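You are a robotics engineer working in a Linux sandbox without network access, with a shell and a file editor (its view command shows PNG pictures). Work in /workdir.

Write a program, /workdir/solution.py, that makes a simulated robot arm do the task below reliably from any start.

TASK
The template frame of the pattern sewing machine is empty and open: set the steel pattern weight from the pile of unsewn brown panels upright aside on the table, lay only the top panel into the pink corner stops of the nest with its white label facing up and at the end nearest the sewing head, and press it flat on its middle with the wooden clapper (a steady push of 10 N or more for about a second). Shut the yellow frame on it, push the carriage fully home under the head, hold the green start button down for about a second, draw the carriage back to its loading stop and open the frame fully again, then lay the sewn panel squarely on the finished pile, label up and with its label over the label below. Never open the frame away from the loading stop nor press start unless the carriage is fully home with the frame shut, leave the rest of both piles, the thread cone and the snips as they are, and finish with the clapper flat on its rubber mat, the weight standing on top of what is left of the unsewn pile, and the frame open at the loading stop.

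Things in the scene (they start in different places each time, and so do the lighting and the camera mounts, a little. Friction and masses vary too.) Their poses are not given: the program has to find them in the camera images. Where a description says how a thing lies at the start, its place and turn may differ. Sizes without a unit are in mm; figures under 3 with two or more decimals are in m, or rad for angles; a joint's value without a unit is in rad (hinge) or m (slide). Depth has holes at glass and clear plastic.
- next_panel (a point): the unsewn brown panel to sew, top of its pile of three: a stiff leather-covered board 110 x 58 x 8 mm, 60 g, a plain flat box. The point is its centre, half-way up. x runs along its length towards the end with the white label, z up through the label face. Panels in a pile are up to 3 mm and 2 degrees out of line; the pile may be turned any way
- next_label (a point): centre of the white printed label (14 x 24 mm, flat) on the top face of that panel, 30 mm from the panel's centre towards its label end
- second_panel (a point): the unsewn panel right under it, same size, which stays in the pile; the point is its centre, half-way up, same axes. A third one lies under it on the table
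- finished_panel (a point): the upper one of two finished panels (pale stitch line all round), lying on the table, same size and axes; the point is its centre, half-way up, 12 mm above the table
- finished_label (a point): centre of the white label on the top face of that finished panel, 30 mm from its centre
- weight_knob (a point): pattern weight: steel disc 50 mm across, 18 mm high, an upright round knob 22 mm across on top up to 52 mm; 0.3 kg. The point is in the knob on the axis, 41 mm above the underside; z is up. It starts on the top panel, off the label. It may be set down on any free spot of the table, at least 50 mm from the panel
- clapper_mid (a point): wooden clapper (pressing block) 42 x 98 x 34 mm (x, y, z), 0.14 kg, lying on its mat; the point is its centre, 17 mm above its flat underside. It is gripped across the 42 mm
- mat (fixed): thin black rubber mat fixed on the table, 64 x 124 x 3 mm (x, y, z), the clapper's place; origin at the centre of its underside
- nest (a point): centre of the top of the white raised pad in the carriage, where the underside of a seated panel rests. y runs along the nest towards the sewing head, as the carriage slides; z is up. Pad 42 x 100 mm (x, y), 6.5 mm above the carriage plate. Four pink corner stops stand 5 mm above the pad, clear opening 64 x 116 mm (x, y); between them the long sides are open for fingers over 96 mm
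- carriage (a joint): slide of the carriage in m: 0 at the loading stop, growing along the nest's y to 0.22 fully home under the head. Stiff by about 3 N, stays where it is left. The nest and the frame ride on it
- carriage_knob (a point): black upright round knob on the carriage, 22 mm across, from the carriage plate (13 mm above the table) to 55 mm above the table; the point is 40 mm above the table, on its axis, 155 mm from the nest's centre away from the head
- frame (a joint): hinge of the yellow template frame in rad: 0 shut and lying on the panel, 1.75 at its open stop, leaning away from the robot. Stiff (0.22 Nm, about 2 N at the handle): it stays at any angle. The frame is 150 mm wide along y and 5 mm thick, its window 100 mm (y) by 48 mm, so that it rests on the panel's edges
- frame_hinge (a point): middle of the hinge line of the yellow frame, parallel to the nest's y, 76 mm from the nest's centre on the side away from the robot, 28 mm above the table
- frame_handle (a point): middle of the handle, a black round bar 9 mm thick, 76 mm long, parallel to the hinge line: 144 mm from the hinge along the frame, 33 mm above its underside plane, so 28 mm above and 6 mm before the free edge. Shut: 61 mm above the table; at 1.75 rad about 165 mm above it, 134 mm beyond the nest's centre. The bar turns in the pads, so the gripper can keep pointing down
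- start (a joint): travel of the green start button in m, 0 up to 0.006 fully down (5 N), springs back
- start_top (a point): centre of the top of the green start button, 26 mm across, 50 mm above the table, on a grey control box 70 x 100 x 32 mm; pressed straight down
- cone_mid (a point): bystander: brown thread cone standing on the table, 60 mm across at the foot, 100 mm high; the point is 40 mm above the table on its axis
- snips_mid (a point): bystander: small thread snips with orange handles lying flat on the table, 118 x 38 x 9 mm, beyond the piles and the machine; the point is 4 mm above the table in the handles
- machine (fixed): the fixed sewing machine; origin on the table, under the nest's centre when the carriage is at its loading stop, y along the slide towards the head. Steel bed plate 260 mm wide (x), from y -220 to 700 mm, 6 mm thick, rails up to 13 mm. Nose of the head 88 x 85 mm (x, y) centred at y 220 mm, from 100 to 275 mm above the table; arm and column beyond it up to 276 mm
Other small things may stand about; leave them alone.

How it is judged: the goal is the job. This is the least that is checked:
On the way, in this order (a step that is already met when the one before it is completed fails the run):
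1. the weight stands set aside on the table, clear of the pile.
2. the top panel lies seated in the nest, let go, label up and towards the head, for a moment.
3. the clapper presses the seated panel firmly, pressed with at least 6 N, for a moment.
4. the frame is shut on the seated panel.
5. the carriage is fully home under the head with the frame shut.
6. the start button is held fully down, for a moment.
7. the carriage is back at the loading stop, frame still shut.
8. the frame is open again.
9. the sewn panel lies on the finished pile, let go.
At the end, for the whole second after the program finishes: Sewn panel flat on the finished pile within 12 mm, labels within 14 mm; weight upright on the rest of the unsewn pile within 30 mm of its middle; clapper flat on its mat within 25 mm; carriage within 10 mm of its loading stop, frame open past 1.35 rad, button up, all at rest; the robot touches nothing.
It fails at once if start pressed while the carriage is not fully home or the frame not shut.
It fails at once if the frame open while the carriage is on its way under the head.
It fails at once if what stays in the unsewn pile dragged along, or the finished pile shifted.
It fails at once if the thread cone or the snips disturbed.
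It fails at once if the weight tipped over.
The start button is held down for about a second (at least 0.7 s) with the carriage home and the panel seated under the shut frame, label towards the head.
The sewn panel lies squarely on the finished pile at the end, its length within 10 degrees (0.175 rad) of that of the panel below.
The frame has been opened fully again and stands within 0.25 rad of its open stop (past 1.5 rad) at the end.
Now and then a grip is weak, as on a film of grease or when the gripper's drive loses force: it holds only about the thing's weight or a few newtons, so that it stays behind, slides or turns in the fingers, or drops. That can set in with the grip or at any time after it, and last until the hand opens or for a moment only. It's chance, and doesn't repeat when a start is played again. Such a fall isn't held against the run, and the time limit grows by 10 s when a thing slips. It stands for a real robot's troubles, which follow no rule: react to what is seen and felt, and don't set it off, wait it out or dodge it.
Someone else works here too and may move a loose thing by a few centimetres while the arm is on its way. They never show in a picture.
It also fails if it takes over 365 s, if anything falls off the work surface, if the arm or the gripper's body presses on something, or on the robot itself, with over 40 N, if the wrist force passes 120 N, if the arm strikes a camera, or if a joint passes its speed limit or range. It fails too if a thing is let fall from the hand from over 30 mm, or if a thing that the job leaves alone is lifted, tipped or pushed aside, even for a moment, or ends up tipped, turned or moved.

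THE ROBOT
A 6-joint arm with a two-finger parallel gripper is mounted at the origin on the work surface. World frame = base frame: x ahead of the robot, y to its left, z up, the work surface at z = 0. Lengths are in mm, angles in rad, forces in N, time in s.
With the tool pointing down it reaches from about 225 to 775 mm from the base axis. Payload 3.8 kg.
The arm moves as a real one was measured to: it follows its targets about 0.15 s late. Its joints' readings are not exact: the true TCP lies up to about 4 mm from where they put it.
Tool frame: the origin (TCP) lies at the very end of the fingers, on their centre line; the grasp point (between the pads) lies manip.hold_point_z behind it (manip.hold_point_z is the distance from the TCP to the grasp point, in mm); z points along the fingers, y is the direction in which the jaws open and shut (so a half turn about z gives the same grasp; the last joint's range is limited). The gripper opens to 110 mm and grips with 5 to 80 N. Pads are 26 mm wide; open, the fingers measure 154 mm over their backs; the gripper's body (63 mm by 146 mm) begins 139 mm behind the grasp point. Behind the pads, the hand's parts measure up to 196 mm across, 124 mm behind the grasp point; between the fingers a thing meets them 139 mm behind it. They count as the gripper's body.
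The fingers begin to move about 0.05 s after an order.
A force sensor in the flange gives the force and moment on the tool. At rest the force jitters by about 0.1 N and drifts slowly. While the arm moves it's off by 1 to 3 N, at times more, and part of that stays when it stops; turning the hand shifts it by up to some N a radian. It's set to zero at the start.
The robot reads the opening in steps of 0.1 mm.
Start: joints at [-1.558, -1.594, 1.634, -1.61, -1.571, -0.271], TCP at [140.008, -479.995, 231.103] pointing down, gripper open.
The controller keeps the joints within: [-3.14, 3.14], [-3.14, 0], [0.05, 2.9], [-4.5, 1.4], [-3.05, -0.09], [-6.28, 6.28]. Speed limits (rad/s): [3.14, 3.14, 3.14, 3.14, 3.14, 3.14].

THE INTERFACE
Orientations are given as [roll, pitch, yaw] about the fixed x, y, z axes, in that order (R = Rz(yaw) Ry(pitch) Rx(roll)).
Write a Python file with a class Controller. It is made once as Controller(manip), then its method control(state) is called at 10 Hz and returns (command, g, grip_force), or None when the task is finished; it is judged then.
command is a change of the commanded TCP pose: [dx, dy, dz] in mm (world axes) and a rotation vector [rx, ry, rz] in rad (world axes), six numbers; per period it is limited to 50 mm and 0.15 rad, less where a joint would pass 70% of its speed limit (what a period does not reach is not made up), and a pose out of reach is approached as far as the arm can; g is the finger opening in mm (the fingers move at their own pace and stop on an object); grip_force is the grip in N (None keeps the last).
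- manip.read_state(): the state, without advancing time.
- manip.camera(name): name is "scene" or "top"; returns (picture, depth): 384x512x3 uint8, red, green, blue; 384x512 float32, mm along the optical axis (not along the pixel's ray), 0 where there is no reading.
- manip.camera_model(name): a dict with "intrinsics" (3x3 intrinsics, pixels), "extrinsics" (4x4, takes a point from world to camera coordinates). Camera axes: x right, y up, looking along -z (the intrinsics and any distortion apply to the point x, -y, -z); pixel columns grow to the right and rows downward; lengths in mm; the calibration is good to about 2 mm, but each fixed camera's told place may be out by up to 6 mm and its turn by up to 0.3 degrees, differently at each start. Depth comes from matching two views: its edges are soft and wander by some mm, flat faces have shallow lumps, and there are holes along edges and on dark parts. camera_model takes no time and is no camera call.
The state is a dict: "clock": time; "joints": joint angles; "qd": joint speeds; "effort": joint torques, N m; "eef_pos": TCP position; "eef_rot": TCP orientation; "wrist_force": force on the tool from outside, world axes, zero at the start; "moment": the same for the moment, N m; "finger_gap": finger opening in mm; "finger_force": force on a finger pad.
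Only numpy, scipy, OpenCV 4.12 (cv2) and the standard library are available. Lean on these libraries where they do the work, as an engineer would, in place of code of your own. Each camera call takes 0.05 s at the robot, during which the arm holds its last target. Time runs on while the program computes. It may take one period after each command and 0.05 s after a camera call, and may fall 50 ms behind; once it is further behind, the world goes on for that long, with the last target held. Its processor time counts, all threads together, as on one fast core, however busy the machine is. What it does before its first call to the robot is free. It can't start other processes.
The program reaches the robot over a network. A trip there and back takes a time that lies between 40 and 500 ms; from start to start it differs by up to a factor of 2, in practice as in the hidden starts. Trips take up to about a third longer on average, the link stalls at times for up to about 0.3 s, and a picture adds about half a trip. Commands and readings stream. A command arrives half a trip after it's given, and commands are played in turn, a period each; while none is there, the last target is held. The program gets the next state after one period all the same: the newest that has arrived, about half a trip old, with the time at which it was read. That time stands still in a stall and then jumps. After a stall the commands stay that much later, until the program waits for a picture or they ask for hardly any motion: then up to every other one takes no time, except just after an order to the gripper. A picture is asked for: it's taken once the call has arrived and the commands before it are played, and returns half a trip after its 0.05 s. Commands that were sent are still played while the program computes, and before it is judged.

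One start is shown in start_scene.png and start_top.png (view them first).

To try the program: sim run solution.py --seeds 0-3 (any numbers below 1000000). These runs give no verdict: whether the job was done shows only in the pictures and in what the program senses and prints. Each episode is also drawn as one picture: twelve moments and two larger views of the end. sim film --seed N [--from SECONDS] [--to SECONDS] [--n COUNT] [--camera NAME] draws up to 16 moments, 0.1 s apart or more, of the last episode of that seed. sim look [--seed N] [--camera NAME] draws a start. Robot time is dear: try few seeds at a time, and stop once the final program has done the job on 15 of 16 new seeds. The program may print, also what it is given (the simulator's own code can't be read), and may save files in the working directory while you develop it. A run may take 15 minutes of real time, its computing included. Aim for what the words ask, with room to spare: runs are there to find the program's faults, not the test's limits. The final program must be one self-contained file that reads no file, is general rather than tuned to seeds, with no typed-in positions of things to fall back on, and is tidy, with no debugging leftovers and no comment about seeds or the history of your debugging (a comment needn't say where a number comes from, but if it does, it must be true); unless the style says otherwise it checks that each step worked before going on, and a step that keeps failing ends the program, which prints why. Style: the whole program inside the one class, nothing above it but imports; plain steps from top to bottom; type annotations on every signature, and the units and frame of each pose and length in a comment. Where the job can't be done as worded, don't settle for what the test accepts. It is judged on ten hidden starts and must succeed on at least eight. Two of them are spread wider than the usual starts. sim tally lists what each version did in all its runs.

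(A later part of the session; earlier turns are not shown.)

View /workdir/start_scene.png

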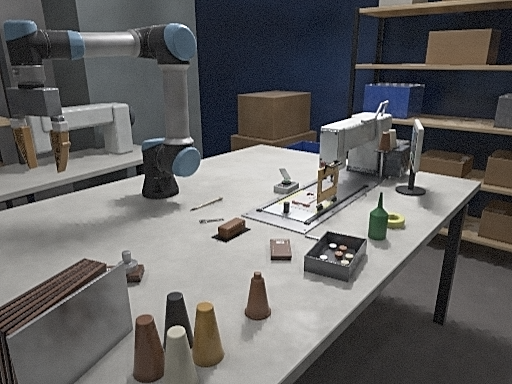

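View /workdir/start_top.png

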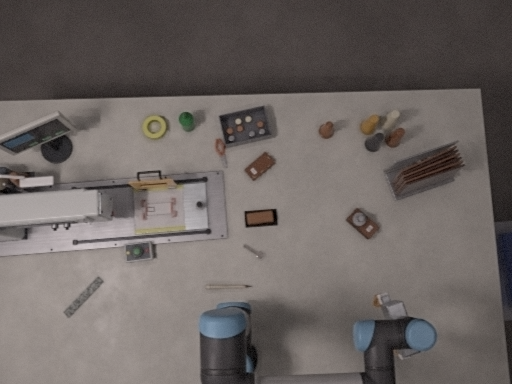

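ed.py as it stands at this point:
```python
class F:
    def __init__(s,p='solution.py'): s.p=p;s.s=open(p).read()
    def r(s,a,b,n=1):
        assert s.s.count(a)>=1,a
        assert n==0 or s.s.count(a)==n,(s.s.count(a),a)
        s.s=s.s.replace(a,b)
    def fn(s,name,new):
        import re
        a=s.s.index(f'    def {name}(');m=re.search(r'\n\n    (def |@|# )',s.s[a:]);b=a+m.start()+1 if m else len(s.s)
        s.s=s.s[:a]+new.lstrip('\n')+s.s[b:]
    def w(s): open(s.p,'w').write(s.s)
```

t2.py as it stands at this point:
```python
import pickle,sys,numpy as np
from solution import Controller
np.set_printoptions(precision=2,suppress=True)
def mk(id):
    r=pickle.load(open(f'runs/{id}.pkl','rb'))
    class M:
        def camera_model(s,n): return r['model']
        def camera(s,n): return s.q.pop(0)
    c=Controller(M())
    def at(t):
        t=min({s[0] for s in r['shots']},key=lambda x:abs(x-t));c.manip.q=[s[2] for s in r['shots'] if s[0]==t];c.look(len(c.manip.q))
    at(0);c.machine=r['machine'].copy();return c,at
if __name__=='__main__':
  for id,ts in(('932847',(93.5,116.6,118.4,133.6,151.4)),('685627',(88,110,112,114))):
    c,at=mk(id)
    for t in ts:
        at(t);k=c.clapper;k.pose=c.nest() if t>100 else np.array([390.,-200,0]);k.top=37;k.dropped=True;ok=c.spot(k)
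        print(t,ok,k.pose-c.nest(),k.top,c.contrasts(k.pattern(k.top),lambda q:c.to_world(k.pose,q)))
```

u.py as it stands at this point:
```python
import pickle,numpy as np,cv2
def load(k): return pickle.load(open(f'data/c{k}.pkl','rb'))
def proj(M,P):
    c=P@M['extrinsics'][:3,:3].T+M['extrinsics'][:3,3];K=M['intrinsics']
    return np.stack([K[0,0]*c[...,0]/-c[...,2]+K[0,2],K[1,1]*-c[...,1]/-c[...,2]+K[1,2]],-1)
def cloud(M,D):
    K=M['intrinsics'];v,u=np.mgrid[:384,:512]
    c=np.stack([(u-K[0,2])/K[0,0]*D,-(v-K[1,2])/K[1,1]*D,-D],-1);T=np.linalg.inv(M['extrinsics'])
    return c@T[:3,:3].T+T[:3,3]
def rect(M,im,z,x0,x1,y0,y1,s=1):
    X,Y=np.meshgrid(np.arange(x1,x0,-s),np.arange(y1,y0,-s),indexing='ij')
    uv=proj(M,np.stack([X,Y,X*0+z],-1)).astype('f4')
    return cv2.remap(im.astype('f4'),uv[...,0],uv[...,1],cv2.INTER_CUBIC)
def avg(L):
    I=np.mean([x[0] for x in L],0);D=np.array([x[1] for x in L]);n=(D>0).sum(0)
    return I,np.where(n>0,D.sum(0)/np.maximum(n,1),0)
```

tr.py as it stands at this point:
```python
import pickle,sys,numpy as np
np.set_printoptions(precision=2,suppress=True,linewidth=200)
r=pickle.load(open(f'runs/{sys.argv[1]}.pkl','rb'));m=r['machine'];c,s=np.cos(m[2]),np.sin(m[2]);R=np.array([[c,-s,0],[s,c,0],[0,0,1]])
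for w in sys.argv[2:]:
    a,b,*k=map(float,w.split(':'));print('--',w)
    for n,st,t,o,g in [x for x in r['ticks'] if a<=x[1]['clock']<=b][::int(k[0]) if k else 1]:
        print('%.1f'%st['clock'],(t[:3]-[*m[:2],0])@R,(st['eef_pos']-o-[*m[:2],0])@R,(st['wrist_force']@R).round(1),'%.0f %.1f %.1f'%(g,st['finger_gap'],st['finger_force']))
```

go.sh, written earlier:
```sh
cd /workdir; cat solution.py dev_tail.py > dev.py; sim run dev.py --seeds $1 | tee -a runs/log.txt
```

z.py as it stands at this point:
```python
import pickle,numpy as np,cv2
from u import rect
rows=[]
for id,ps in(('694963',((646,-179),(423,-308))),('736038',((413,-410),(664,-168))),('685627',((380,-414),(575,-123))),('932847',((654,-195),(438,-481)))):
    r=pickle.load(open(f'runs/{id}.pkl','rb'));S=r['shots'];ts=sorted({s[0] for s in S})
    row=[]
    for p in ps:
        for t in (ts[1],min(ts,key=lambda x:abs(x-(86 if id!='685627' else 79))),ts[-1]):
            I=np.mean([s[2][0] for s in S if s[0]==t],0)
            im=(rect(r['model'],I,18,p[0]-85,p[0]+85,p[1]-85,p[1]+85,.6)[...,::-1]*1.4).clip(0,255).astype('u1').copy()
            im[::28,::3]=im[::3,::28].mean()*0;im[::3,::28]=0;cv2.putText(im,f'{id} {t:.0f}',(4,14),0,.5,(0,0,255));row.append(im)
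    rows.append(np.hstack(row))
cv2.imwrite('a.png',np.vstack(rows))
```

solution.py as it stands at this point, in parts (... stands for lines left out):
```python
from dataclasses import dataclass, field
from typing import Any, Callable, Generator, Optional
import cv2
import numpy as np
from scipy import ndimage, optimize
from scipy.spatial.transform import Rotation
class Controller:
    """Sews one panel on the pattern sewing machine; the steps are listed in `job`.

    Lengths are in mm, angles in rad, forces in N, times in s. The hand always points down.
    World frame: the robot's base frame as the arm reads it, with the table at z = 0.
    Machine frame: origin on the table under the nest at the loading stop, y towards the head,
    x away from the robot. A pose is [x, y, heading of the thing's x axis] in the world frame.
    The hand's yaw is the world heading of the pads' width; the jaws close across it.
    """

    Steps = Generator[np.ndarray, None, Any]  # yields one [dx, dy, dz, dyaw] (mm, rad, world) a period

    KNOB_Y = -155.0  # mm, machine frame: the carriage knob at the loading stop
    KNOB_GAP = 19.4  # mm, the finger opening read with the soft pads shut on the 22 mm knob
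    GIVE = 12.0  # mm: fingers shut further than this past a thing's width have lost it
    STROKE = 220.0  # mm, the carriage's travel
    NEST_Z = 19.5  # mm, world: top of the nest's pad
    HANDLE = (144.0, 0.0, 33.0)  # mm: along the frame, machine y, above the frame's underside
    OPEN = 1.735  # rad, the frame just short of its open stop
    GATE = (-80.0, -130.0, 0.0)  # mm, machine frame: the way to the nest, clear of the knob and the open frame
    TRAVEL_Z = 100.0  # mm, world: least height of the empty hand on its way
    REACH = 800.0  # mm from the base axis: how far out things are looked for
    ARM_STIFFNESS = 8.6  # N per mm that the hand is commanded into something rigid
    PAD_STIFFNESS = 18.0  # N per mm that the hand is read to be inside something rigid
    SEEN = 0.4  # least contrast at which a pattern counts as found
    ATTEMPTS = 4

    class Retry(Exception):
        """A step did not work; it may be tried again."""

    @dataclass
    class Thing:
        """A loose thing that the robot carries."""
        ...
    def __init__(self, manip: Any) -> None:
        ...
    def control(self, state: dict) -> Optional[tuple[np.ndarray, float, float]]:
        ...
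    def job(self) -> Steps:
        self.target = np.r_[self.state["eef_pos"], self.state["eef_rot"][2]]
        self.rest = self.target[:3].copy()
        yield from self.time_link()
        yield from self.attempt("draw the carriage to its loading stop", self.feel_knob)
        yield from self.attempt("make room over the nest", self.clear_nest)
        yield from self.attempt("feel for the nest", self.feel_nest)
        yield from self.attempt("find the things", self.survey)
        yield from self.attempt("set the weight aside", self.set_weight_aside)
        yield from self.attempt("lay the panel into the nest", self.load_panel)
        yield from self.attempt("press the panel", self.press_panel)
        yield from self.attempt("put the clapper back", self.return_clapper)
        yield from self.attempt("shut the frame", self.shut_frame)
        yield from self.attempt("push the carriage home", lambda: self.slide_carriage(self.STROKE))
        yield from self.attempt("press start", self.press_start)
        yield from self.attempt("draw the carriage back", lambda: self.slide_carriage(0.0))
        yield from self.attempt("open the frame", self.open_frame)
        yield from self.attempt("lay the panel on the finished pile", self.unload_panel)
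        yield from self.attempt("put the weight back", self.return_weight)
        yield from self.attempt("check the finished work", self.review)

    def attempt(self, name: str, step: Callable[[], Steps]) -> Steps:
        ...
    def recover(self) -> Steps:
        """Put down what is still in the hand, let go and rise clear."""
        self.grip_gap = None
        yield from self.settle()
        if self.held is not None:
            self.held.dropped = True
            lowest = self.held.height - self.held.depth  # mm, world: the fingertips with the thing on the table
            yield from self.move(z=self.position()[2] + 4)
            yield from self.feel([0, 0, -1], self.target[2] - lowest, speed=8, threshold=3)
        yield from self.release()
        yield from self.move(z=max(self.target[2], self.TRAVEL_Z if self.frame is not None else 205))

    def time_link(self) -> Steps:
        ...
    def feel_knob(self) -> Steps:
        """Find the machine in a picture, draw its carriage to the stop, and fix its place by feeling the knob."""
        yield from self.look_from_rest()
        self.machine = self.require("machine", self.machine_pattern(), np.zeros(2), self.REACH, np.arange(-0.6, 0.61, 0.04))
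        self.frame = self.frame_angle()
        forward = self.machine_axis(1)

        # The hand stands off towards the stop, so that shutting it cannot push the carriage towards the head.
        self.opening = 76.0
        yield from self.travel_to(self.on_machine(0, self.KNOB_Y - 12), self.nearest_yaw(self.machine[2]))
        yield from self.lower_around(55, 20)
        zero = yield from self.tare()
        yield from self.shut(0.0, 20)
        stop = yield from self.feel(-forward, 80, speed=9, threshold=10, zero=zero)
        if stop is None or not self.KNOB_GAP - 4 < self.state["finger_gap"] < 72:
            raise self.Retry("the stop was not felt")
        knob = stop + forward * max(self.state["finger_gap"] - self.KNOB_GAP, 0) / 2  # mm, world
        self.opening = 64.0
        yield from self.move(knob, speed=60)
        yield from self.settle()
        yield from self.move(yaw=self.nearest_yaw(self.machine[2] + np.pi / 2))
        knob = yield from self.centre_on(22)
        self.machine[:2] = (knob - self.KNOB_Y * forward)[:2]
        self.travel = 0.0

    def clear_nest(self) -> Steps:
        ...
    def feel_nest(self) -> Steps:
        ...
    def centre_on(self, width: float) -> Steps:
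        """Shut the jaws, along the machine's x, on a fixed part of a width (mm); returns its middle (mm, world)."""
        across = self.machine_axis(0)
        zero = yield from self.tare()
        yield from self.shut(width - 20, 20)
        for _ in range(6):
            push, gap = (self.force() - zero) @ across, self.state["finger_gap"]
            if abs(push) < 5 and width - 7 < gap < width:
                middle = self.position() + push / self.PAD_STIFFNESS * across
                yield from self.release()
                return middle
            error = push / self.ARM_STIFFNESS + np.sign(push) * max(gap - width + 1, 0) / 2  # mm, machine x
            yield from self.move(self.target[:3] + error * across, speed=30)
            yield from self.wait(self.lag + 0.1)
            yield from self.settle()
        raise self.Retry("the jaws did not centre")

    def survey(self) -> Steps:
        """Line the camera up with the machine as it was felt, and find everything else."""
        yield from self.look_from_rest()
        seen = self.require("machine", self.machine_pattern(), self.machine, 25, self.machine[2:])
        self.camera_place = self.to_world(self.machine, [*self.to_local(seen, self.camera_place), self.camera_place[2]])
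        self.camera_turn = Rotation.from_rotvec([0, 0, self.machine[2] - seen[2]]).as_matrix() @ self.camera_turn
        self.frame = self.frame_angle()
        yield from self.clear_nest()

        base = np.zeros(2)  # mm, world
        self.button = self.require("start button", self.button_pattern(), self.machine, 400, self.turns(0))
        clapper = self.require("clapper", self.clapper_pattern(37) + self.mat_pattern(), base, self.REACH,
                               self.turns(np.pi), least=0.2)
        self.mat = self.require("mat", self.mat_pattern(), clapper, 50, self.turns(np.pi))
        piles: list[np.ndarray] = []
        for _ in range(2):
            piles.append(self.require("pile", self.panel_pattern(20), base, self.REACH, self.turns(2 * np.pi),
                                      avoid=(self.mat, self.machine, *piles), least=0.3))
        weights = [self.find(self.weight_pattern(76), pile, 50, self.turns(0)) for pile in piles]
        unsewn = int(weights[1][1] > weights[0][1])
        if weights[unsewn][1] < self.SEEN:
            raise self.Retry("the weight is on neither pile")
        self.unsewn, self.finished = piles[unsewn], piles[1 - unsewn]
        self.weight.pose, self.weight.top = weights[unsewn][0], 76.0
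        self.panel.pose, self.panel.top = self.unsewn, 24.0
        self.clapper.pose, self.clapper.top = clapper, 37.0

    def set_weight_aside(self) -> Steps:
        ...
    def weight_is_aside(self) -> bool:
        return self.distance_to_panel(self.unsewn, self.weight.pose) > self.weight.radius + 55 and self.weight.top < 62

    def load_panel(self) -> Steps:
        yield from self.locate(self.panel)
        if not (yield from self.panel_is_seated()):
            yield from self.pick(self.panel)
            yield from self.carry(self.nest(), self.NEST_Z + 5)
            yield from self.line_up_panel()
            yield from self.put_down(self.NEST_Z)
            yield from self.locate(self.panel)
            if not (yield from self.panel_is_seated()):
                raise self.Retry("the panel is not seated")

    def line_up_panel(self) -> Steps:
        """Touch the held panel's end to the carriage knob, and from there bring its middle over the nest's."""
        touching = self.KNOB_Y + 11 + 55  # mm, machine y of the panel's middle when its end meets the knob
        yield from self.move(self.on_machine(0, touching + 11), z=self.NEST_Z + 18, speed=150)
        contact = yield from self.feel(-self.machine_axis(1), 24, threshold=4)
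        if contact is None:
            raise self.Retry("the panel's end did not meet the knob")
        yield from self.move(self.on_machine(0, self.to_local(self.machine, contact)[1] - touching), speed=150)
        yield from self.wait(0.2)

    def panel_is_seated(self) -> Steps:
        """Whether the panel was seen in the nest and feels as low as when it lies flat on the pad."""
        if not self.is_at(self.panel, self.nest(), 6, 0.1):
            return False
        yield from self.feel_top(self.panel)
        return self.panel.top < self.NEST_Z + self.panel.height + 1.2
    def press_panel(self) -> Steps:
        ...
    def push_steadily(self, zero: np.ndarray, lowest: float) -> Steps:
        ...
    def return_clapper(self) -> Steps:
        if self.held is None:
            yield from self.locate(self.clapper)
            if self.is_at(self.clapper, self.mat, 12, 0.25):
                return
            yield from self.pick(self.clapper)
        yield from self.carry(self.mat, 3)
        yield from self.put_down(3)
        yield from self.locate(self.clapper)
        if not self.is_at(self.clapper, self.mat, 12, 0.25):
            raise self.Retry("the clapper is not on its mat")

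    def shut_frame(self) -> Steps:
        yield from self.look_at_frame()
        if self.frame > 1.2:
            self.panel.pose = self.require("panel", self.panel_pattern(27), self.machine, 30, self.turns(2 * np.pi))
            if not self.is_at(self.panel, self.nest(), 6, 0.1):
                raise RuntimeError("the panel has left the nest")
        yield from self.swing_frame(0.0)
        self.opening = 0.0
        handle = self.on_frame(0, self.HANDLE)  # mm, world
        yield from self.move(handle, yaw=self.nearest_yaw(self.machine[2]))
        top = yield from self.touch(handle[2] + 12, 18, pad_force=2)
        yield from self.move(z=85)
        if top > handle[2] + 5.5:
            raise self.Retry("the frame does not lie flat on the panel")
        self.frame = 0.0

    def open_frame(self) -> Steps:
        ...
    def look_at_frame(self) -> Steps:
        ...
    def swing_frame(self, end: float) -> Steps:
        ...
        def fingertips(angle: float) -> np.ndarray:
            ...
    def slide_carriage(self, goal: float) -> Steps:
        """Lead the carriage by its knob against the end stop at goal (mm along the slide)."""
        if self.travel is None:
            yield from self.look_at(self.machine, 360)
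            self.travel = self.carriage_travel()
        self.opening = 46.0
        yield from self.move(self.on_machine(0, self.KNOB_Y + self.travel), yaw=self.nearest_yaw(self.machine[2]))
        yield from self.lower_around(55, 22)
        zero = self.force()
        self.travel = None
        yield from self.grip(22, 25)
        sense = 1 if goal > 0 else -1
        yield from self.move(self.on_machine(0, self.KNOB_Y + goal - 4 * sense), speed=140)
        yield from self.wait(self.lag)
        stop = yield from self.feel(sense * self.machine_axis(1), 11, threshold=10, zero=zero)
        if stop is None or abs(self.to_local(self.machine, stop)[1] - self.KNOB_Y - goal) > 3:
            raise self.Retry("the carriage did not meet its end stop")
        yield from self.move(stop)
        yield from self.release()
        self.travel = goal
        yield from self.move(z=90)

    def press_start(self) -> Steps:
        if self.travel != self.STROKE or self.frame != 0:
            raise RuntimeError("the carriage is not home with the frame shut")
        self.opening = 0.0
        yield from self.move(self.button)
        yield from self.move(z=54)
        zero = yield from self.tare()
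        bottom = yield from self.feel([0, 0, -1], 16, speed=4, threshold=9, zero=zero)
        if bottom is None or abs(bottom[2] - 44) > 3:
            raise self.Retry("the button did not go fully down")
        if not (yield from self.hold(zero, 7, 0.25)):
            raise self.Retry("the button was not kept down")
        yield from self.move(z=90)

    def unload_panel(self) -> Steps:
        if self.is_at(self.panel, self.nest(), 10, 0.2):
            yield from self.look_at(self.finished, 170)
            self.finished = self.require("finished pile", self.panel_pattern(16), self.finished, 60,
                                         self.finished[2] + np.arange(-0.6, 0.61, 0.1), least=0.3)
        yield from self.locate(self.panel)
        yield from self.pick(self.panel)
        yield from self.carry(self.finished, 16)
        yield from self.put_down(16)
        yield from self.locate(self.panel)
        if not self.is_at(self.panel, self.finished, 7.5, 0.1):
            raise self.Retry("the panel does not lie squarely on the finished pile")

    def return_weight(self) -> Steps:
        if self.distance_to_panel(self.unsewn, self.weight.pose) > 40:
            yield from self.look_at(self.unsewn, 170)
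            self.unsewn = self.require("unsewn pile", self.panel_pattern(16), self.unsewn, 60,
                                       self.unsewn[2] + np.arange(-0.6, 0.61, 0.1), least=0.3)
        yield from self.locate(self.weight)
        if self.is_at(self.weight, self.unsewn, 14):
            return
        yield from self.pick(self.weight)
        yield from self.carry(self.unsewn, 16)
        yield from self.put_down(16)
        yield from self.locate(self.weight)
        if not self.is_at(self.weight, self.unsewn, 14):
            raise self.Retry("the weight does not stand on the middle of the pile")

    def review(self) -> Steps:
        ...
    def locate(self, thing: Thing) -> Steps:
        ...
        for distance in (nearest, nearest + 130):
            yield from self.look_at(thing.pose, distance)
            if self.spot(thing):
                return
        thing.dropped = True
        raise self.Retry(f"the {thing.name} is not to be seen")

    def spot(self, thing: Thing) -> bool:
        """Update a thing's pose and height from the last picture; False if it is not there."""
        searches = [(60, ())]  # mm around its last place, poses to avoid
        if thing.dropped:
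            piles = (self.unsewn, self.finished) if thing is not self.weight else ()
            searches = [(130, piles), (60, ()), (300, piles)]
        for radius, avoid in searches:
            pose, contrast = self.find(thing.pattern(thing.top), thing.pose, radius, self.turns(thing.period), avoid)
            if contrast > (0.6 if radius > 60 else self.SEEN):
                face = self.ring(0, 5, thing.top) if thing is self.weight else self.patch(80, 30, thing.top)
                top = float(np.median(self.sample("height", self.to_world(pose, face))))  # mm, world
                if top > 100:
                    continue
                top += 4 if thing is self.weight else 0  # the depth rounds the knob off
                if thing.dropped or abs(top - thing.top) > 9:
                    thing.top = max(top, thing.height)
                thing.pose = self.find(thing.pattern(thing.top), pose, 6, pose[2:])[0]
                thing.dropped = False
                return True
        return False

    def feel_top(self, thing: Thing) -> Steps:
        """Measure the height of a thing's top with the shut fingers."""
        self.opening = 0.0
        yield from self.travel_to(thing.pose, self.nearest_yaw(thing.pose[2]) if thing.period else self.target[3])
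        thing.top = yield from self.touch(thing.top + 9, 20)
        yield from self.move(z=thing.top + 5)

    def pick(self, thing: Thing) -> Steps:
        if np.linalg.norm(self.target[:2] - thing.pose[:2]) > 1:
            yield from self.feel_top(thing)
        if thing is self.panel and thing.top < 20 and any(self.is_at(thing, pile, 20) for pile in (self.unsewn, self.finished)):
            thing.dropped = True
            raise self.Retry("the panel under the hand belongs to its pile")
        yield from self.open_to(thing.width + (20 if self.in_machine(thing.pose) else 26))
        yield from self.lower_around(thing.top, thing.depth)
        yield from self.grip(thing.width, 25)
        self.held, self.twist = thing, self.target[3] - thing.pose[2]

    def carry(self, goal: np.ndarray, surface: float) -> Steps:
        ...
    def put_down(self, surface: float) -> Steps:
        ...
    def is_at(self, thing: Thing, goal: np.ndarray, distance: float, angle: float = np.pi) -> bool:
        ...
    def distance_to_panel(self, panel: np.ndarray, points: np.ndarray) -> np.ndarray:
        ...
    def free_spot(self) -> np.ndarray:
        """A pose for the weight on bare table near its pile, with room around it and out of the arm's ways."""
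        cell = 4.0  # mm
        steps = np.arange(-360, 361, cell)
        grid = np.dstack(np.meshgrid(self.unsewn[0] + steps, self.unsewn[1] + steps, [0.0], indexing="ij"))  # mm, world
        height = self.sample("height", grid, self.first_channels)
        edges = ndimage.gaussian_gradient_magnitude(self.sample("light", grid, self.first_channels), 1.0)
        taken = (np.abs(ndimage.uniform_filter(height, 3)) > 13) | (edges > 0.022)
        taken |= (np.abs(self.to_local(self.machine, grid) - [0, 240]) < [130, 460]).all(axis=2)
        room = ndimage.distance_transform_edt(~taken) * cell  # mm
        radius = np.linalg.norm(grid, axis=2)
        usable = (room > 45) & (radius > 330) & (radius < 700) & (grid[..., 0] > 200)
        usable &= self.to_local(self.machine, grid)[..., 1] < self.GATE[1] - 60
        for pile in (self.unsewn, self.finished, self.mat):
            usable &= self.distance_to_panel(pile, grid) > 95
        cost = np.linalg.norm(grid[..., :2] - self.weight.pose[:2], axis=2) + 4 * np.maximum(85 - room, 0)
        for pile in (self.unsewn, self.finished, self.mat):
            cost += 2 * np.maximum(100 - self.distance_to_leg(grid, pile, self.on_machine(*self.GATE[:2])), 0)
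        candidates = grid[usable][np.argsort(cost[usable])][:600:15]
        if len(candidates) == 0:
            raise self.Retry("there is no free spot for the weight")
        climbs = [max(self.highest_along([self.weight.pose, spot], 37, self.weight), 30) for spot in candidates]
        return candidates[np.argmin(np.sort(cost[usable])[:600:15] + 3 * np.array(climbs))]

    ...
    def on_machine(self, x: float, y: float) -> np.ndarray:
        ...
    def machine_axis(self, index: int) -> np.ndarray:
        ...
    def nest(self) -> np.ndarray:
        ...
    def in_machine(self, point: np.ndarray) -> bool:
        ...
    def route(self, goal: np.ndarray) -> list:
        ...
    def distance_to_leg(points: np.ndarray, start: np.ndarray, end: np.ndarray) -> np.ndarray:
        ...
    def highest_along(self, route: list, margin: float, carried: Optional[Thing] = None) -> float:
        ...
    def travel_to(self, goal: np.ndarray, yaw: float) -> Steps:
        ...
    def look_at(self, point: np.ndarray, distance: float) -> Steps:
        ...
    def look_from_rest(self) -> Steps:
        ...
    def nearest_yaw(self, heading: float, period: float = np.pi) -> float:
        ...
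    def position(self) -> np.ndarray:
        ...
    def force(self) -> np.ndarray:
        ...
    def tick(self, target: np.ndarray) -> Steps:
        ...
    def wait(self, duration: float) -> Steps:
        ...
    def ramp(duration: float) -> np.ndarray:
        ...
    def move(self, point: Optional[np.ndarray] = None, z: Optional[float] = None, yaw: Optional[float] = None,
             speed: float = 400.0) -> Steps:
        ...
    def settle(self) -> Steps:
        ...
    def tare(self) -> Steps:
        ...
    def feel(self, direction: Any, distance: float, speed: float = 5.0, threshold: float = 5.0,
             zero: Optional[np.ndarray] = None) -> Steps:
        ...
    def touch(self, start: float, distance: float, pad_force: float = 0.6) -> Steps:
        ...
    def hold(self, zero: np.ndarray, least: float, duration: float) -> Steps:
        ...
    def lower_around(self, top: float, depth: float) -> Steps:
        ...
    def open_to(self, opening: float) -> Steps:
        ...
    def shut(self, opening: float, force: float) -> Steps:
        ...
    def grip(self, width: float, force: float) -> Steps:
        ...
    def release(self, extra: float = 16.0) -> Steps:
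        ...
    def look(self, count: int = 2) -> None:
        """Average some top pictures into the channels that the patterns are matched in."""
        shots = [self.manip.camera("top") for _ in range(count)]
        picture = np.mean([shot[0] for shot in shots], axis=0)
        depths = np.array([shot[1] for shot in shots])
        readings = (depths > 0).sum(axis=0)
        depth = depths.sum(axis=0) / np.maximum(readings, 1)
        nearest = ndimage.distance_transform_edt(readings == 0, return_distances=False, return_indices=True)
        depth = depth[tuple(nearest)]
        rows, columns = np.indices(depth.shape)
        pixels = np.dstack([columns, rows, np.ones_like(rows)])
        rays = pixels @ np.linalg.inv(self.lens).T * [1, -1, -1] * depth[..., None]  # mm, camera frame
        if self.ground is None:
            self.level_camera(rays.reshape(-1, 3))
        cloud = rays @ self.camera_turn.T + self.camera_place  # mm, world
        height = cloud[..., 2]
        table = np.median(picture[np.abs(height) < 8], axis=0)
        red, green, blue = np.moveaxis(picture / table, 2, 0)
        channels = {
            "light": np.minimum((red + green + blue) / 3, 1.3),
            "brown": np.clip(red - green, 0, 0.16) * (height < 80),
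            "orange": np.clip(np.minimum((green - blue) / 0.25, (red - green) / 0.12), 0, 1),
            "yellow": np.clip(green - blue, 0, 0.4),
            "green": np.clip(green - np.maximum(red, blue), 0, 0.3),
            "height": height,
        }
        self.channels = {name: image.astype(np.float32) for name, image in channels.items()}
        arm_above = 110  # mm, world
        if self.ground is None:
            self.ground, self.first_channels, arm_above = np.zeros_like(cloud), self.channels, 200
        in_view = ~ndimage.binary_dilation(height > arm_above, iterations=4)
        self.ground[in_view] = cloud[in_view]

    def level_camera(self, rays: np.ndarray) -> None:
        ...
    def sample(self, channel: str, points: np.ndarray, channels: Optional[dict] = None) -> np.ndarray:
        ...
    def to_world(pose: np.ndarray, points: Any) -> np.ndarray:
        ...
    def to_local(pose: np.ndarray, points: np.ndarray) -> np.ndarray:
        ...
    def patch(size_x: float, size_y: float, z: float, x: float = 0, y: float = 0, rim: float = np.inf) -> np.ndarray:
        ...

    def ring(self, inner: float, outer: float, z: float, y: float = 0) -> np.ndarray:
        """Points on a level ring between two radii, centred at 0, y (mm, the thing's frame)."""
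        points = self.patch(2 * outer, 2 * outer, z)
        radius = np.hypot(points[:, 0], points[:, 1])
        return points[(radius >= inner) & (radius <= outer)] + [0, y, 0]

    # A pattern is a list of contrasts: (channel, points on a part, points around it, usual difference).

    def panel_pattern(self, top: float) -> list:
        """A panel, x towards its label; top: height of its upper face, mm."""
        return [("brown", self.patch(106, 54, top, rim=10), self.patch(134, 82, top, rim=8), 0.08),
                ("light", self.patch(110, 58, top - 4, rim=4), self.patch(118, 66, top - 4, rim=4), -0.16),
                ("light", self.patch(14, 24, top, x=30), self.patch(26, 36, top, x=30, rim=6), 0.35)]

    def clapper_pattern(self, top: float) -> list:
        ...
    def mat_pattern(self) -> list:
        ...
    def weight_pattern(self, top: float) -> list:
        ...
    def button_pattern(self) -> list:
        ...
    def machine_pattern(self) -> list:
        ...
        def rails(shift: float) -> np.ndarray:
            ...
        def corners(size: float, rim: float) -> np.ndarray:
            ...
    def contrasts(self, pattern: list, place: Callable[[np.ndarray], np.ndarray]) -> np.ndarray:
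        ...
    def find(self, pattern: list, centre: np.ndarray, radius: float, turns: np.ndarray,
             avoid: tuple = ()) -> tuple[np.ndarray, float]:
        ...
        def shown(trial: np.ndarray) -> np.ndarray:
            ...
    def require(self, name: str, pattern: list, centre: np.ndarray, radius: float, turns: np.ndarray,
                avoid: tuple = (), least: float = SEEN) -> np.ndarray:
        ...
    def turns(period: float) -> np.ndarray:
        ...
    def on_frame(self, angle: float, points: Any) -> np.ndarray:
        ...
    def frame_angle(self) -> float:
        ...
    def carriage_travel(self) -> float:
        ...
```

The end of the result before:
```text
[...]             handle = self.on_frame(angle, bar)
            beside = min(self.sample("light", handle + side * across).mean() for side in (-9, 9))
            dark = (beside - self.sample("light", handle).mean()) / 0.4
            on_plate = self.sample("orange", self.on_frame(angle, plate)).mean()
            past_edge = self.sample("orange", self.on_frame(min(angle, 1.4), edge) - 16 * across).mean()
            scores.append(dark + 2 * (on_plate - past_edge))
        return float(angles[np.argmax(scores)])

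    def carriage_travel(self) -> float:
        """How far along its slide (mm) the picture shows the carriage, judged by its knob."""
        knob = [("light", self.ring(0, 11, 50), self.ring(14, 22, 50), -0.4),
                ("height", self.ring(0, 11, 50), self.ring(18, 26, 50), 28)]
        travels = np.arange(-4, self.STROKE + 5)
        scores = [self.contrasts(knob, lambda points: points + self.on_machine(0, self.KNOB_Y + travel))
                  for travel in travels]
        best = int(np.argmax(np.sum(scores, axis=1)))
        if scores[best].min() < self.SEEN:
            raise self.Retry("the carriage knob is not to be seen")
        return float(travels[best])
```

```bash
cd /workdir; python3 - <<'E'
from ed import F
f=F()
f.fn("line_up_panel",'''
    def line_up_panel(self) -> Steps:
        """Touch the held panel's end to the carriage knob, and from there bring its middle over the nest's."""
        touching = self.KNOB_Y + 11 + 55  # mm, machine y of the panel's middle when its end meets the knob
        yield from self.move(self.on_machine(0, touching + 11), z=self.NEST_Z + 18, speed=150)
        contact = yield from self.feel(-self.machine_axis(1), 20, threshold=2.5)  # mm, world
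        if contact is None:
            contact = self.position()  # in a slippery grip the knob has pushed the panel along unfelt
        yield from self.move(self.on_machine(0, self.to_local(self.machine, contact)[1] - touching), speed=150)
        yield from self.wait(0.2)
''')
f.fn("press_start",'''
    def press_start(self) -> Steps:
        """Hold the button fully down; with the time that the push takes to be felt and undone, for about a second."""
        if self.travel != self.STROKE or self.frame != 0:
            raise RuntimeError("the carriage is not home with the frame shut")
        beside_head = self.on_machine(-140, self.KNOB_Y + self.STROKE)  # mm, world: the way round the head's nose
        self.opening = 0.0
        yield from self.move(beside_head)
        yield from self.move(self.button)
        yield from self.move(z=self.BUTTON_Z + 4)
        zero = yield from self.tare()
        bottom = yield from self.feel([0, 0, -1], 16, speed=4, threshold=9, zero=zero)  # mm, world
        if bottom is None or abs(self.BUTTON_Z - bottom[2] - self.BUTTON_TRAVEL) > 3:
            raise self.Retry("the button did not go fully down")
        if not (yield from self.hold(zero, 7, 0.25)):
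            raise self.Retry("the button was not kept down")
        yield from self.move(z=self.HOP_Z)
        yield from self.move(beside_head)
''')
f.r("    GIVE =","    KNOB_Z = 55.0  # mm, world: top of the carriage knob\n    GIVE =")
f.r("    HANDLE =","    BUTTON_Z = 50.0  # mm, world: top of the start button\n    BUTTON_TRAVEL = 6.0  # mm\n    MAT_Z = 3.0  # mm, world: top of the mat\n    PILE_Z = 16.0  # mm, world: top of a pile of two panels\n    HANDLE =")
f.r("    REACH =","    HOP_Z = 90.0  # mm, world: the fingertips clear of the knob, the button and the shut frame\n    OVER_FRAME_Z = 205.0  # mm, world: the fingertips clear of the frame at any angle\n    REACH =")
f.r("    SEEN = 0.4","    SEEN = 0.3")
f.r("    ATTEMPTS = 4\n","    ATTEMPTS = 4  # at each step\n")
f.r("avoid=(self.mat, self.machine, *piles), least=0.3","avoid=(self.mat, self.machine, *piles)")
f.r(", least=0.3)",")",0)
f.r("self.lower_around(55,","self.lower_around(self.KNOB_Z,",2)
f.r("yield from self.move(z=90)","yield from self.move(z=self.HOP_Z)")
f.r("yield from self.move(z=85)","yield from self.move(z=self.HOP_Z)")
f.r("is not None else 205","is not None else self.OVER_FRAME_Z")
f.r("self.carry(self.mat, 3)","self.carry(self.mat, self.MAT_Z)");f.r("self.put_down(3)","self.put_down(self.MAT_Z)")
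f.r("self.put_down(16)","self.put_down(self.PILE_Z)",2);f.r("(self.finished, 16)","(self.finished, self.PILE_Z)");f.r("(self.unsewn, 16)","(self.unsewn, self.PILE_Z)")
f.r('''            yield from self.look_at(self.finished, 170)
            self.finished = self.require("finished pile", self.panel_pattern(16), self.finished, 60,
                                         self.finished[2] + np.arange(-0.6, 0.61, 0.1))
''','''            self.finished = yield from self.locate_pile("finished pile", self.finished)
''')
f.r('''            yield from self.look_at(self.unsewn, 170)
            self.unsewn = self.require("unsewn pile", self.panel_pattern(16), self.unsewn, 60,
                                       self.unsewn[2] + np.arange(-0.6, 0.61, 0.1))
''','''            self.unsewn = yield from self.locate_pile("unsewn pile", self.unsewn)
''')
f.r("    def spot(self",'''    def locate_pile(self, name: str, pose: np.ndarray) -> Steps:
        """Stand beside a pile of two panels, last seen at a pose, and return its pose now."""
        yield from self.look_at(pose, 170)
        return self.require(name, self.panel_pattern(self.PILE_Z), pose, 60, pose[2] + np.arange(-0.6, 0.61, 0.1))

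    def spot(self''')
f.r('''        base = np.zeros(2)  # mm, world
        self.button''','''        self.clapper.top = self.MAT_Z + self.clapper.height
        self.panel.top = self.PILE_Z + self.panel.height
        self.weight.top = self.panel.top + self.weight.height
        base = np.zeros(2)  # mm, world
        self.button''')
f.r('''        clapper = self.require("clapper", self.clapper_pattern(37) + self.mat_pattern(), base, self.REACH,
                               self.turns(np.pi), least=0.2)
        self.mat = self.require("mat", self.mat_pattern(), clapper, 50, self.turns(np.pi))
        piles: list[np.ndarray] = []
''','''        self.clapper.pose = self.require("clapper", self.clapper_pattern(self.clapper.top) + self.mat_pattern(),
                                         base, self.REACH, self.turns(np.pi), least=0.2)
        self.mat = self.require("mat", self.mat_pattern(), self.clapper.pose, 50, self.turns(np.pi))
        piles: list[np.ndarray] = []  # poses, mm and rad, world
''')
f.r('''self.panel_pattern(20), base, self.REACH, self.turns(2 * np.pi),
                                      avoid''','''self.panel_pattern(self.PILE_Z + 4), base, self.REACH,
                                      self.turns(2 * np.pi), avoid''')
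f.r("self.weight_pattern(76)","self.weight_pattern(self.weight.top)")
f.r('''        self.weight.pose, self.weight.top = weights[unsewn][0], 76.0
        self.panel.pose, self.panel.top = self.unsewn, 24.0
        self.clapper.pose, self.clapper.top = clapper, 37.0
''','''        self.weight.pose, self.panel.pose = weights[unsewn][0], self.unsewn
''')
f.r('''        return self.distance_to_panel(self.unsewn, self.weight.pose) > self.weight.radius + 55 and self.weight.top < 62
''','''        clearance = self.distance_to_panel(self.unsewn, self.weight.pose) - self.weight.radius  # mm
        return bool(clearance > 55 and self.weight.top < self.weight.height + 10)
''')
f.r('''            self.panel.pose = self.require("panel", self.panel_pattern(27), self.machine, 30, self.turns(2 * np.pi))
''','''            self.panel.pose = self.require("panel", self.panel_pattern(self.panel.top), self.machine, 30,
                                           self.turns(2 * np.pi))
''')
f.r('''        if thing is self.panel and thing.top < 20 and any(self.is_at(thing, pile, 20) for pile in (self.unsewn, self.finished)):
''','''        on_pile = self.is_at(thing, self.unsewn, 20) or self.is_at(thing, self.finished, 20)
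        if thing is self.panel and on_pile and thing.top < self.PILE_Z + thing.height / 2:
''')
f.r("    def pick(self, thing: Thing) -> Steps:\n",'    def pick(self, thing: Thing) -> Steps:\n        """Grip a thing where it was last seen, as deep below its felt top as suits it."""\n')
f.r("    def shut_frame(self) -> Steps:\n",'    def shut_frame(self) -> Steps:\n        """Lead the frame down onto the panel, then feel that its handle lies as low as it should."""\n')
f.r("top = yield from self.touch(handle[2] + 12, 18, pad_force=2)","top = yield from self.touch(handle[2] + 12, 18, pad_force=2)  # mm, world")
f.r("(grid[..., 0] > 200)","(grid[..., 0] > self.rest[0] + 60)")
f.r("room = ndimage.distance_transform_edt(~taken) * cell  # mm\n        radius = np.linalg.norm(grid, axis=2)","room = ndimage.distance_transform_edt(~taken) * cell  # mm\n        radius = np.linalg.norm(grid, axis=2)  # mm from the base axis")
f.r("< [130, 460]).all(axis=2)","< [130, 460]).all(axis=2)  # the machine's bed")
f.r('''        candidates = grid[usable][np.argsort(cost[usable])][:600:15]
        if len(candidates) == 0:
            raise self.Retry("there is no free spot for the weight")
        climbs = [max(self.highest_along([self.weight.pose, spot], 37, self.weight), 30) for spot in candidates]
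        return candidates[np.argmin(np.sort(cost[usable])[:600:15] + 3 * np.array(climbs))]
''','''        if not usable.any():
            raise self.Retry("there is no free spot for the weight")
        cheapest = np.argsort(cost[usable])[:600:15]
        spots = grid[usable][cheapest]  # mm, world
        climbs = [max(self.highest_along([self.weight.pose, spot], 37, self.weight), 30) for spot in spots]  # mm
        return spots[np.argmin(cost[usable][cheapest] + 3 * np.array(climbs))]
''')
f.r('np.clip(green - np.maximum(red, blue), 0, 0.3),','np.clip(green - np.maximum(red, blue), 0, 0.3) * (height < 80),')
f.r("""                return
            yield from self.release()
        raise self.Retry("the fingers get no firm grip")""","""                return
            print("The grip does not feel firm; taking it anew.")
            yield from self.release()
        raise self.Retry("the fingers get no firm grip")""")
f.r("    # A pattern is a list of contrasts: (channel, points on a part, points around it, usual difference).","    # A pattern is a list of contrasts: (channel, points on a part, points around it, usual difference).\n    # The points are in mm: x and y in the thing's own frame, z above the table.")
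f.r("""    The hand's yaw is the world heading of the pads' width; the jaws close across it.
""","""    The hand's yaw is the world heading of the pads' width; the jaws close across it.
    A z given to a move is the height of the fingertips (the TCP) in the world frame.
""")
f.r("        self.machine = self.require(\"machine\", self.machine_pattern(), np.zeros(2), self.REACH, np.arange(-0.6, 0.61, 0.04))","        headings = np.arange(-0.6, 0.61, 0.04)  # rad, world\n        self.machine = self.require(\"machine\", self.machine_pattern(), np.zeros(2), self.REACH, headings)")
f.w()
E
awk 'length>122{print FILENAME":"NR": "length}' solution.py; python3 -c "
import ast;t=ast.parse(open('solution.py').read())
print([type(n).__name__ for n in t.body])
print([n.name for n in ast.walk(t) if isinstance(n,ast.FunctionDef) and (n.returns is None or any(a.annotation is None for a in n.args.args if a.arg!='self'))])"
sim run solution.py --seeds 100-103
```

```text
solution.py:1006: 123
['ImportFrom', 'ImportFrom', 'Import', 'Import', 'ImportFrom', 'ImportFrom', 'ClassDef']
[]
seed 100: ran (224.34 s, 4.33 s of it while the program computed)
  peaks (forces smoothed over 0.04 s; joint_speed as a share of its limit): {'wrist_N': 32.92, 'joint_speed': 0.52}
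  printed:
    The job is done.
seed 101: ran (219.17 s, 4.05 s of it while the program computed)
  peaks (forces smoothed over 0.04 s; joint_speed as a share of its limit): {'wrist_N': 46.13, 'joint_speed': 0.43}
  printed:
    The job is done.
seed 102: ran (246.05 s, 4.32 s of it while the program computed)
  peaks (forces smoothed over 0.04 s; joint_speed as a share of its limit): {'wrist_N': 32.27, 'joint_speed': 0.52}
  printed:
    Could not lay the panel on the finished pile: the panel does not lie squarely on the finished pile
    The job is done.
seed 103: ran (83.03 s, 1.79 s of it while the program computed)
  peaks (forces smoothed over 0.04 s; joint_speed as a share of its limit): {'wrist_N': 36.79, 'joint_speed': 0.43}
  printed:
    Could not find the things: the fingers found nothing 9 mm wide
    Could not find the things: the fingers found nothing 9 mm wide
    Could not find the things: the fingers found nothing 9 mm wide
    Could not find the things: the fingers found nothing 9 mm wide
    Stopped: could not find the things in 4 attempts; in the last, the fingers found nothing 9 mm wide
seed 100 drawn, picture: /workdir/pics/film_41_100.png
seed 101 drawn, picture: /workdir/pics/film_41_101.png
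seed 102 drawn, picture: /workdir/pics/film_41_102.png
seed 103 drawn, picture: /workdir/pics/film_41_103.png
4 run
```

```bash
cd /workdir; sim tally | tail -2; ./go.sh 102-103 | grep -E "^seed|id |frame|req|spot panel|Could|camshift|done|grip 58|felt|centred" | cut -c1-190
```

```text
version 9, inj.py: 4 runs, on seeds 20-23; peak wrist force 45 N, highest fall 50 mm, largest shift of a thing to be left alone 24 mm
version 10, solution.py as it stands: 4 runs, on seeds 100-103; peak wrist force 46 N, highest fall 0 mm, largest shift of a thing to be left alone 0 mm
seed 102: ran (250.92 s, 4.6 s of it while the program computed)
    id 679438
       0.6   frame 1.61
      11.2   felt [  -0.1  -169.15   34.96] F [ 6.52 31.64 -5.72]
      16.6   centred 22 [ 1.1  -0.08  0.14]
      31.6   centred 42 [-0.91  0.04 -0.19]
      36.0   req machine d [ 0.03 -4.67 -0.32] [0.73 0.98 0.97 1.19]
      36.0   frame 1.74
      36.0   camshift [2.   3.37 0.  ] z 1.54 lag 0.4 machine [518.99 287.2   -0.04] piles [ 613.15 -129.63    4.7 ] [ 533.37 -448.15    0.88] mat [ 486.78 -248.02    1.54]
      53.8   felt [ 115.59 -577.36   30.95] F [-3.76  3.41 14.94]
      58.0   spot panel True [ 612.23 -129.31    4.7 ] d [-0.92  0.31] top 24.0 [1.14 0.98 0.77] 
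      66.1   grip 58 53.0 25.0 dF [-0.38 -0.3  -0.1 ]
      78.5   felt [ -0.13 -96.7   37.53] F [ 0.3   6.76 -0.35]
    Could not lay the panel into the nest: the panel slipped out of the fingers
      84.9   spot panel True [520.18 287.14   1.55] d [3.05 7.38] top 25.8 [0.88 0.77 1.04] 
     114.8   felt [ 1.77  0.2  41.94] F [-4.69 -2.   18.54]
     125.7   felt [ -12.76 -536.12   17.6 ] F [-8.78  6.52 22.62]
     128.2 == shut the frame
     130.7   frame 1.74
     130.7   req panel d [ 0.81 -0.62 90.69] [0.86 0.77 1.02]
     155.2   felt [-0.05 64.7  33.  ] F [ -8.01 -18.63   9.73]
     162.6   felt [-160.12   76.23   43.02] F [-5.23 -3.44 19.89]
     172.9   felt [   0.05 -155.54   32.89] F [ 5.74 18.32 -6.58]
     174.0 == open the frame
     186.3   frame 1.73
     189.3   req finished pile d [ 0.65 -0.69 -0.04] [0.87 0.91 0.67]
     192.2   spot panel True [519.94 286.64   1.54] d [0.14 0.06] top 27.2 [0.88 0.79 1.09] 
     199.6   grip 58 53.1 25.0 dF [-0.06  0.1  -0.41]
     210.0   felt [  41.95 -735.36   18.72] F [-2.93  2.8  11.28]
     212.6   spot panel True [ 532.97 -441.59    0.76] d [-1.23  7.46] top 24.0 [0.82 0.47 0.75] 
    Could not lay the panel on the finished pile: the panel does not lie squarely on the finished pile
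     213.7   spot panel True [ 532.57 -441.36    0.75] d [-0.4   0.23] top 24.0 [0.81 0.51 0.73] 
     220.6   grip 58 53.4 24.7 dF [-0.48 -0.22  0.32]
     224.2   felt [  41.94 -735.35   18.68] F [-2.6   2.41 10.01]
     226.7   spot panel True [ 532.65 -446.11    0.9 ] d [-1.64  3.07] top 24.0 [0.87 0.57 0.72] 
     228.7   req unsewn pile d [-2.28 -0.57 -0.68] [1.14 1.2  1.09]
     243.7   felt [ 107.32 -413.94   46.11] F [-4.46  2.1  12.83]
    The job is done.
seed 103: ran (83.03 s, 1.93 s of it while the program computed)
    id 598979
       0.6   frame 1.48
      10.5   felt [  -0.12 -160.14   34.76] F [-4.36 37.13  4.95]
      15.2   centred 22 [-0.67 -0.06 -0.09]
      29.9   centred 42 [-0.03 -0.01 -0.01]
      34.1   req machine d [ 0.62  0.25 -0.08] [1.09 1.03 1.09 1.02]
      34.1   frame 1.34
    Could not find the things: the fingers found nothing 9 mm wide
      47.3   req machine d [0. 0. 0.] [1.08 1.03 1.07 1.02]
      47.3   frame 1.34
    Could not find the things: the fingers found nothing 9 mm wide
      59.7   req machine d [0. 0. 0.] [1.09 1.03 1.06 1.02]
      59.7   frame 1.34
    Could not find the things: the fingers found nothing 9 mm wide
      72.4   req machine d [0. 0. 0.] [1.08 1.03 1.06 1.02]
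      72.4   frame 1.34
    Could not find the things: the fingers found nothing 9 mm wide
seed 102 drawn, picture: /workdir/pics/film_43_102.png
seed 103 drawn, picture: /workdir/pics/film_43_103.png
```

```bash
cd /workdir; cat > t4.py <<'E'
import numpy as np,cv2,pickle
from t2 import mk
from u import rect
c,at=mk('598979');at(34);c.machine=c.find(c.machine_pattern(),c.machine,25,c.machine[2:])[0]
bar=c.patch(2,64,33,144);plate=np.vstack([c.patch(44,140,2,126),c.patch(36,140,2,30)])[::3];ac=c.machine_axis(0)
for a in (1.3,1.34,1.4,1.5,1.6,1.7,1.73,1.74,1.75):
    h=c.on_frame(a,bar);print(a,[round(float(c.sample('light',h+s*ac).mean()),2) for s in(-9,0,9)],c.sample('orange',c.on_frame(a,plate)).mean().round(2),np.percentile(c.sample('height',h),[20,50,80]).round(),h[0,2].round(),np.median(c.sample('height',c.on_frame(a,plate))-c.on_frame(a,plate)[:,2]).round())
o=[]
for id,t,p in(('598979',34,c.machine+[60,0,0]),('679438',189,(533,-448)),('679438',212,(533,-448)),('679438',226,(533,-448))):
    r=pickle.load(open(f'runs/{id}.pkl','rb'));S=r['shots'];t=min({s[0] for s in S},key=lambda x:abs(x-t));I=np.mean([s[2][0] for s in S if s[0]==t],0);w=130 if id[0]=='5' else 90
    o.append((rect(r['model'],I,20,p[0]-w,p[0]+w,p[1]-w,p[1]+w,w/220)[:440,:440,::-1]*1.4).clip(0,255).astype('u1'))
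cv2.imwrite('a.png',np.hstack(o))
E
python3 t4.py; python3 tr.py 679438 72:84:4 | cut -c1-110
```

View /workdir/a.png

```text
1.3 [1.04, 0.88, 0.36] 0.36 [38. 55. 63.] 176.0 -119.0
1.34 [1.09, 0.22, 1.09] 0.46 [27. 31. 40.] 176.0 -118.0
1.4 [0.22, 1.08, 1.14] 0.75 [100. 117. 127.] 176.0 -106.0
1.5 [1.1, 0.82, 0.7] 0.96 [ 49. 104. 124.] 174.0 -70.0
1.6 [0.68, 0.71, 0.66] 0.92 [-2.  1.  3.] 171.0 -43.0
1.7 [0.7, 0.7, 0.93] 0.98 [102. 108. 115.] 167.0 -5.0
1.73 [0.68, 0.49, 1.01] 0.94 [108. 125. 146.] 165.0 1.0
1.74 [0.65, 0.51, 1.01] 0.92 [ 97. 115. 137.] 164.0 3.0
1.75 [0.65, 0.64, 1.0] 0.9 [ 77.  92. 115.] 164.0 4.0
-- 72:84:4
72.0 [-1.62 -2.63 75.24] [-35.48 -58.55  75.54] [ 0.2 -0.3 -1.1] 38 54.5 16.0
72.4 [ -0.   -16.08  67.46] [-3.06 -5.05 75.18] [ 1.1  0.6 -0.3] 38 54.5 16.0
72.8 [ -0.   -61.92  45.28] [  0.03 -17.52  66.72] [-0.   0.8 -0.3] 38 54.5 16.0
73.2 [ -0.  -78.   37.5] [  0.06 -61.53  45.42] [-0.3 -0.6 -0.7] 38 54.5 16.0
73.6 [ -0.  -78.   37.5] [ -0.05 -77.74  37.59] [ 0.8  0.3 -1. ] 38 54.5 16.0
74.0 [ -0.  -79.   37.5] [ -0.05 -78.01  37.45] [ 0.8  0.2 -1. ] 38 54.5 16.0
74.4 [  0.  -81.   37.5] [ -0.06 -79.04  37.45] [ 0.7  0.9 -0.4] 38 54.5 16.0
74.8 [  0.  -83.   37.5] [ -0.05 -81.03  37.45] [ 0.4  0.5 -0.1] 38 54.5 16.0
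75.2 [  0.  -85.   37.5] [ -0.06 -83.03  37.44] [ 0.4  0.  -0.7] 38 54.5 16.0
75.6 [  0.  -87.   37.5] [ -0.05 -84.94  37.45] [ 0.3  0.4 -0.7] 38 54.5 16.0
76.0 [  0.  -89.   37.5] [ -0.05 -86.9   37.46] [ 0.3  0.1 -0.3] 38 54.5 16.0
76.4 [  0.  -91.   37.5] [ -0.05 -88.99  37.45] [ 0.3  0.2 -0.8] 38 54.5 16.0
76.8 [  0.  -93.   37.5] [ -0.05 -90.85  37.45] [ 0.4  0.4 -0.8] 38 54.5 16.0
77.2 [  0.  -95.   37.5] [ -0.1  -92.49  37.44] [ 0.1  1.6 -1. ] 38 54.4 16.0
77.6 [  0.  -97.   37.5] [ -0.1  -94.22  37.45] [ 0.6  1.6 -1. ] 38 54.0 16.0
77.9 [  0.  -98.   37.5] [ -0.1  -95.76  37.45] [0.1 1.6 0.2] 38 53.5 16.0
78.4 [  0.  -98.   37.5] [ -0.12 -97.05  37.53] [ 0.3  6.8 -0.4] 38 51.0 25.0
78.8 [  0.  -66.8  37.5] [ -0.14 -96.85  37.53] [ 0.1  5.1 -0.2] 38 51.0 25.0
79.2 [  0.   -16.33  37.5 ] [  0.08 -70.94  37.43] [ 0.1 -0.2 -0.3] 38 51.0 25.0
79.6 [-0.  -7.7 37.5] [  0.06 -21.02  37.54] [ 0.6 -0.5 -0.1] 38 51.0 25.0
80.0 [-0.  -7.7 26.6] [-0.01 -7.84 37.14] [ 0.8  0.1 -0.4] 38 51.0 25.0
80.4 [-0.  -7.7 25. ] [-0.12 -7.75 27.27] [ 1.  -0.  -0.7] 38 51.0 25.0
80.8 [-0.  -7.7 23.4] [-0.03 -7.71 25.2 ] [ 0.9 -0.3 -0.5] 38 51.0 25.0
81.2 [-0.  -7.7 22.6] [ 0.69 -7.47 24.79] [-2.5 -1.5 16.1] 38 38.3 8.2
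81.6 [-0.  -7.7 22.6] [ 0.84 -7.42 24.17] [-4.3 -1.7 21.1] 38 38.1 10.5
82.0 [-0.  -7.7 22.6] [ 0.84 -7.43 24.17] [-4.2 -1.3 20.9] 54 38.1 10.5
82.4 [-0.  -7.7 61.3] [ 0.22 -7.64 22.82] [0.9 0.4 1.3] 54 54.1 0.7
82.8 [ -3.04 -12.36 100.  ] [ 0.09 -7.68 54.89] [ 0.9  0.7 -0.2] 54 54.1 0.0
83.2 [-55.31 -92.25 100.  ] [ -2.85 -12.32  98.94] [0.9 1.7 0.3] 54 54.1 0.0
83.6 [ -76.78 -134.11  100.  ] [-46.54 -80.13 100.48] [ 1.  -0.4 -0.6] 54 54.1 0.0
```

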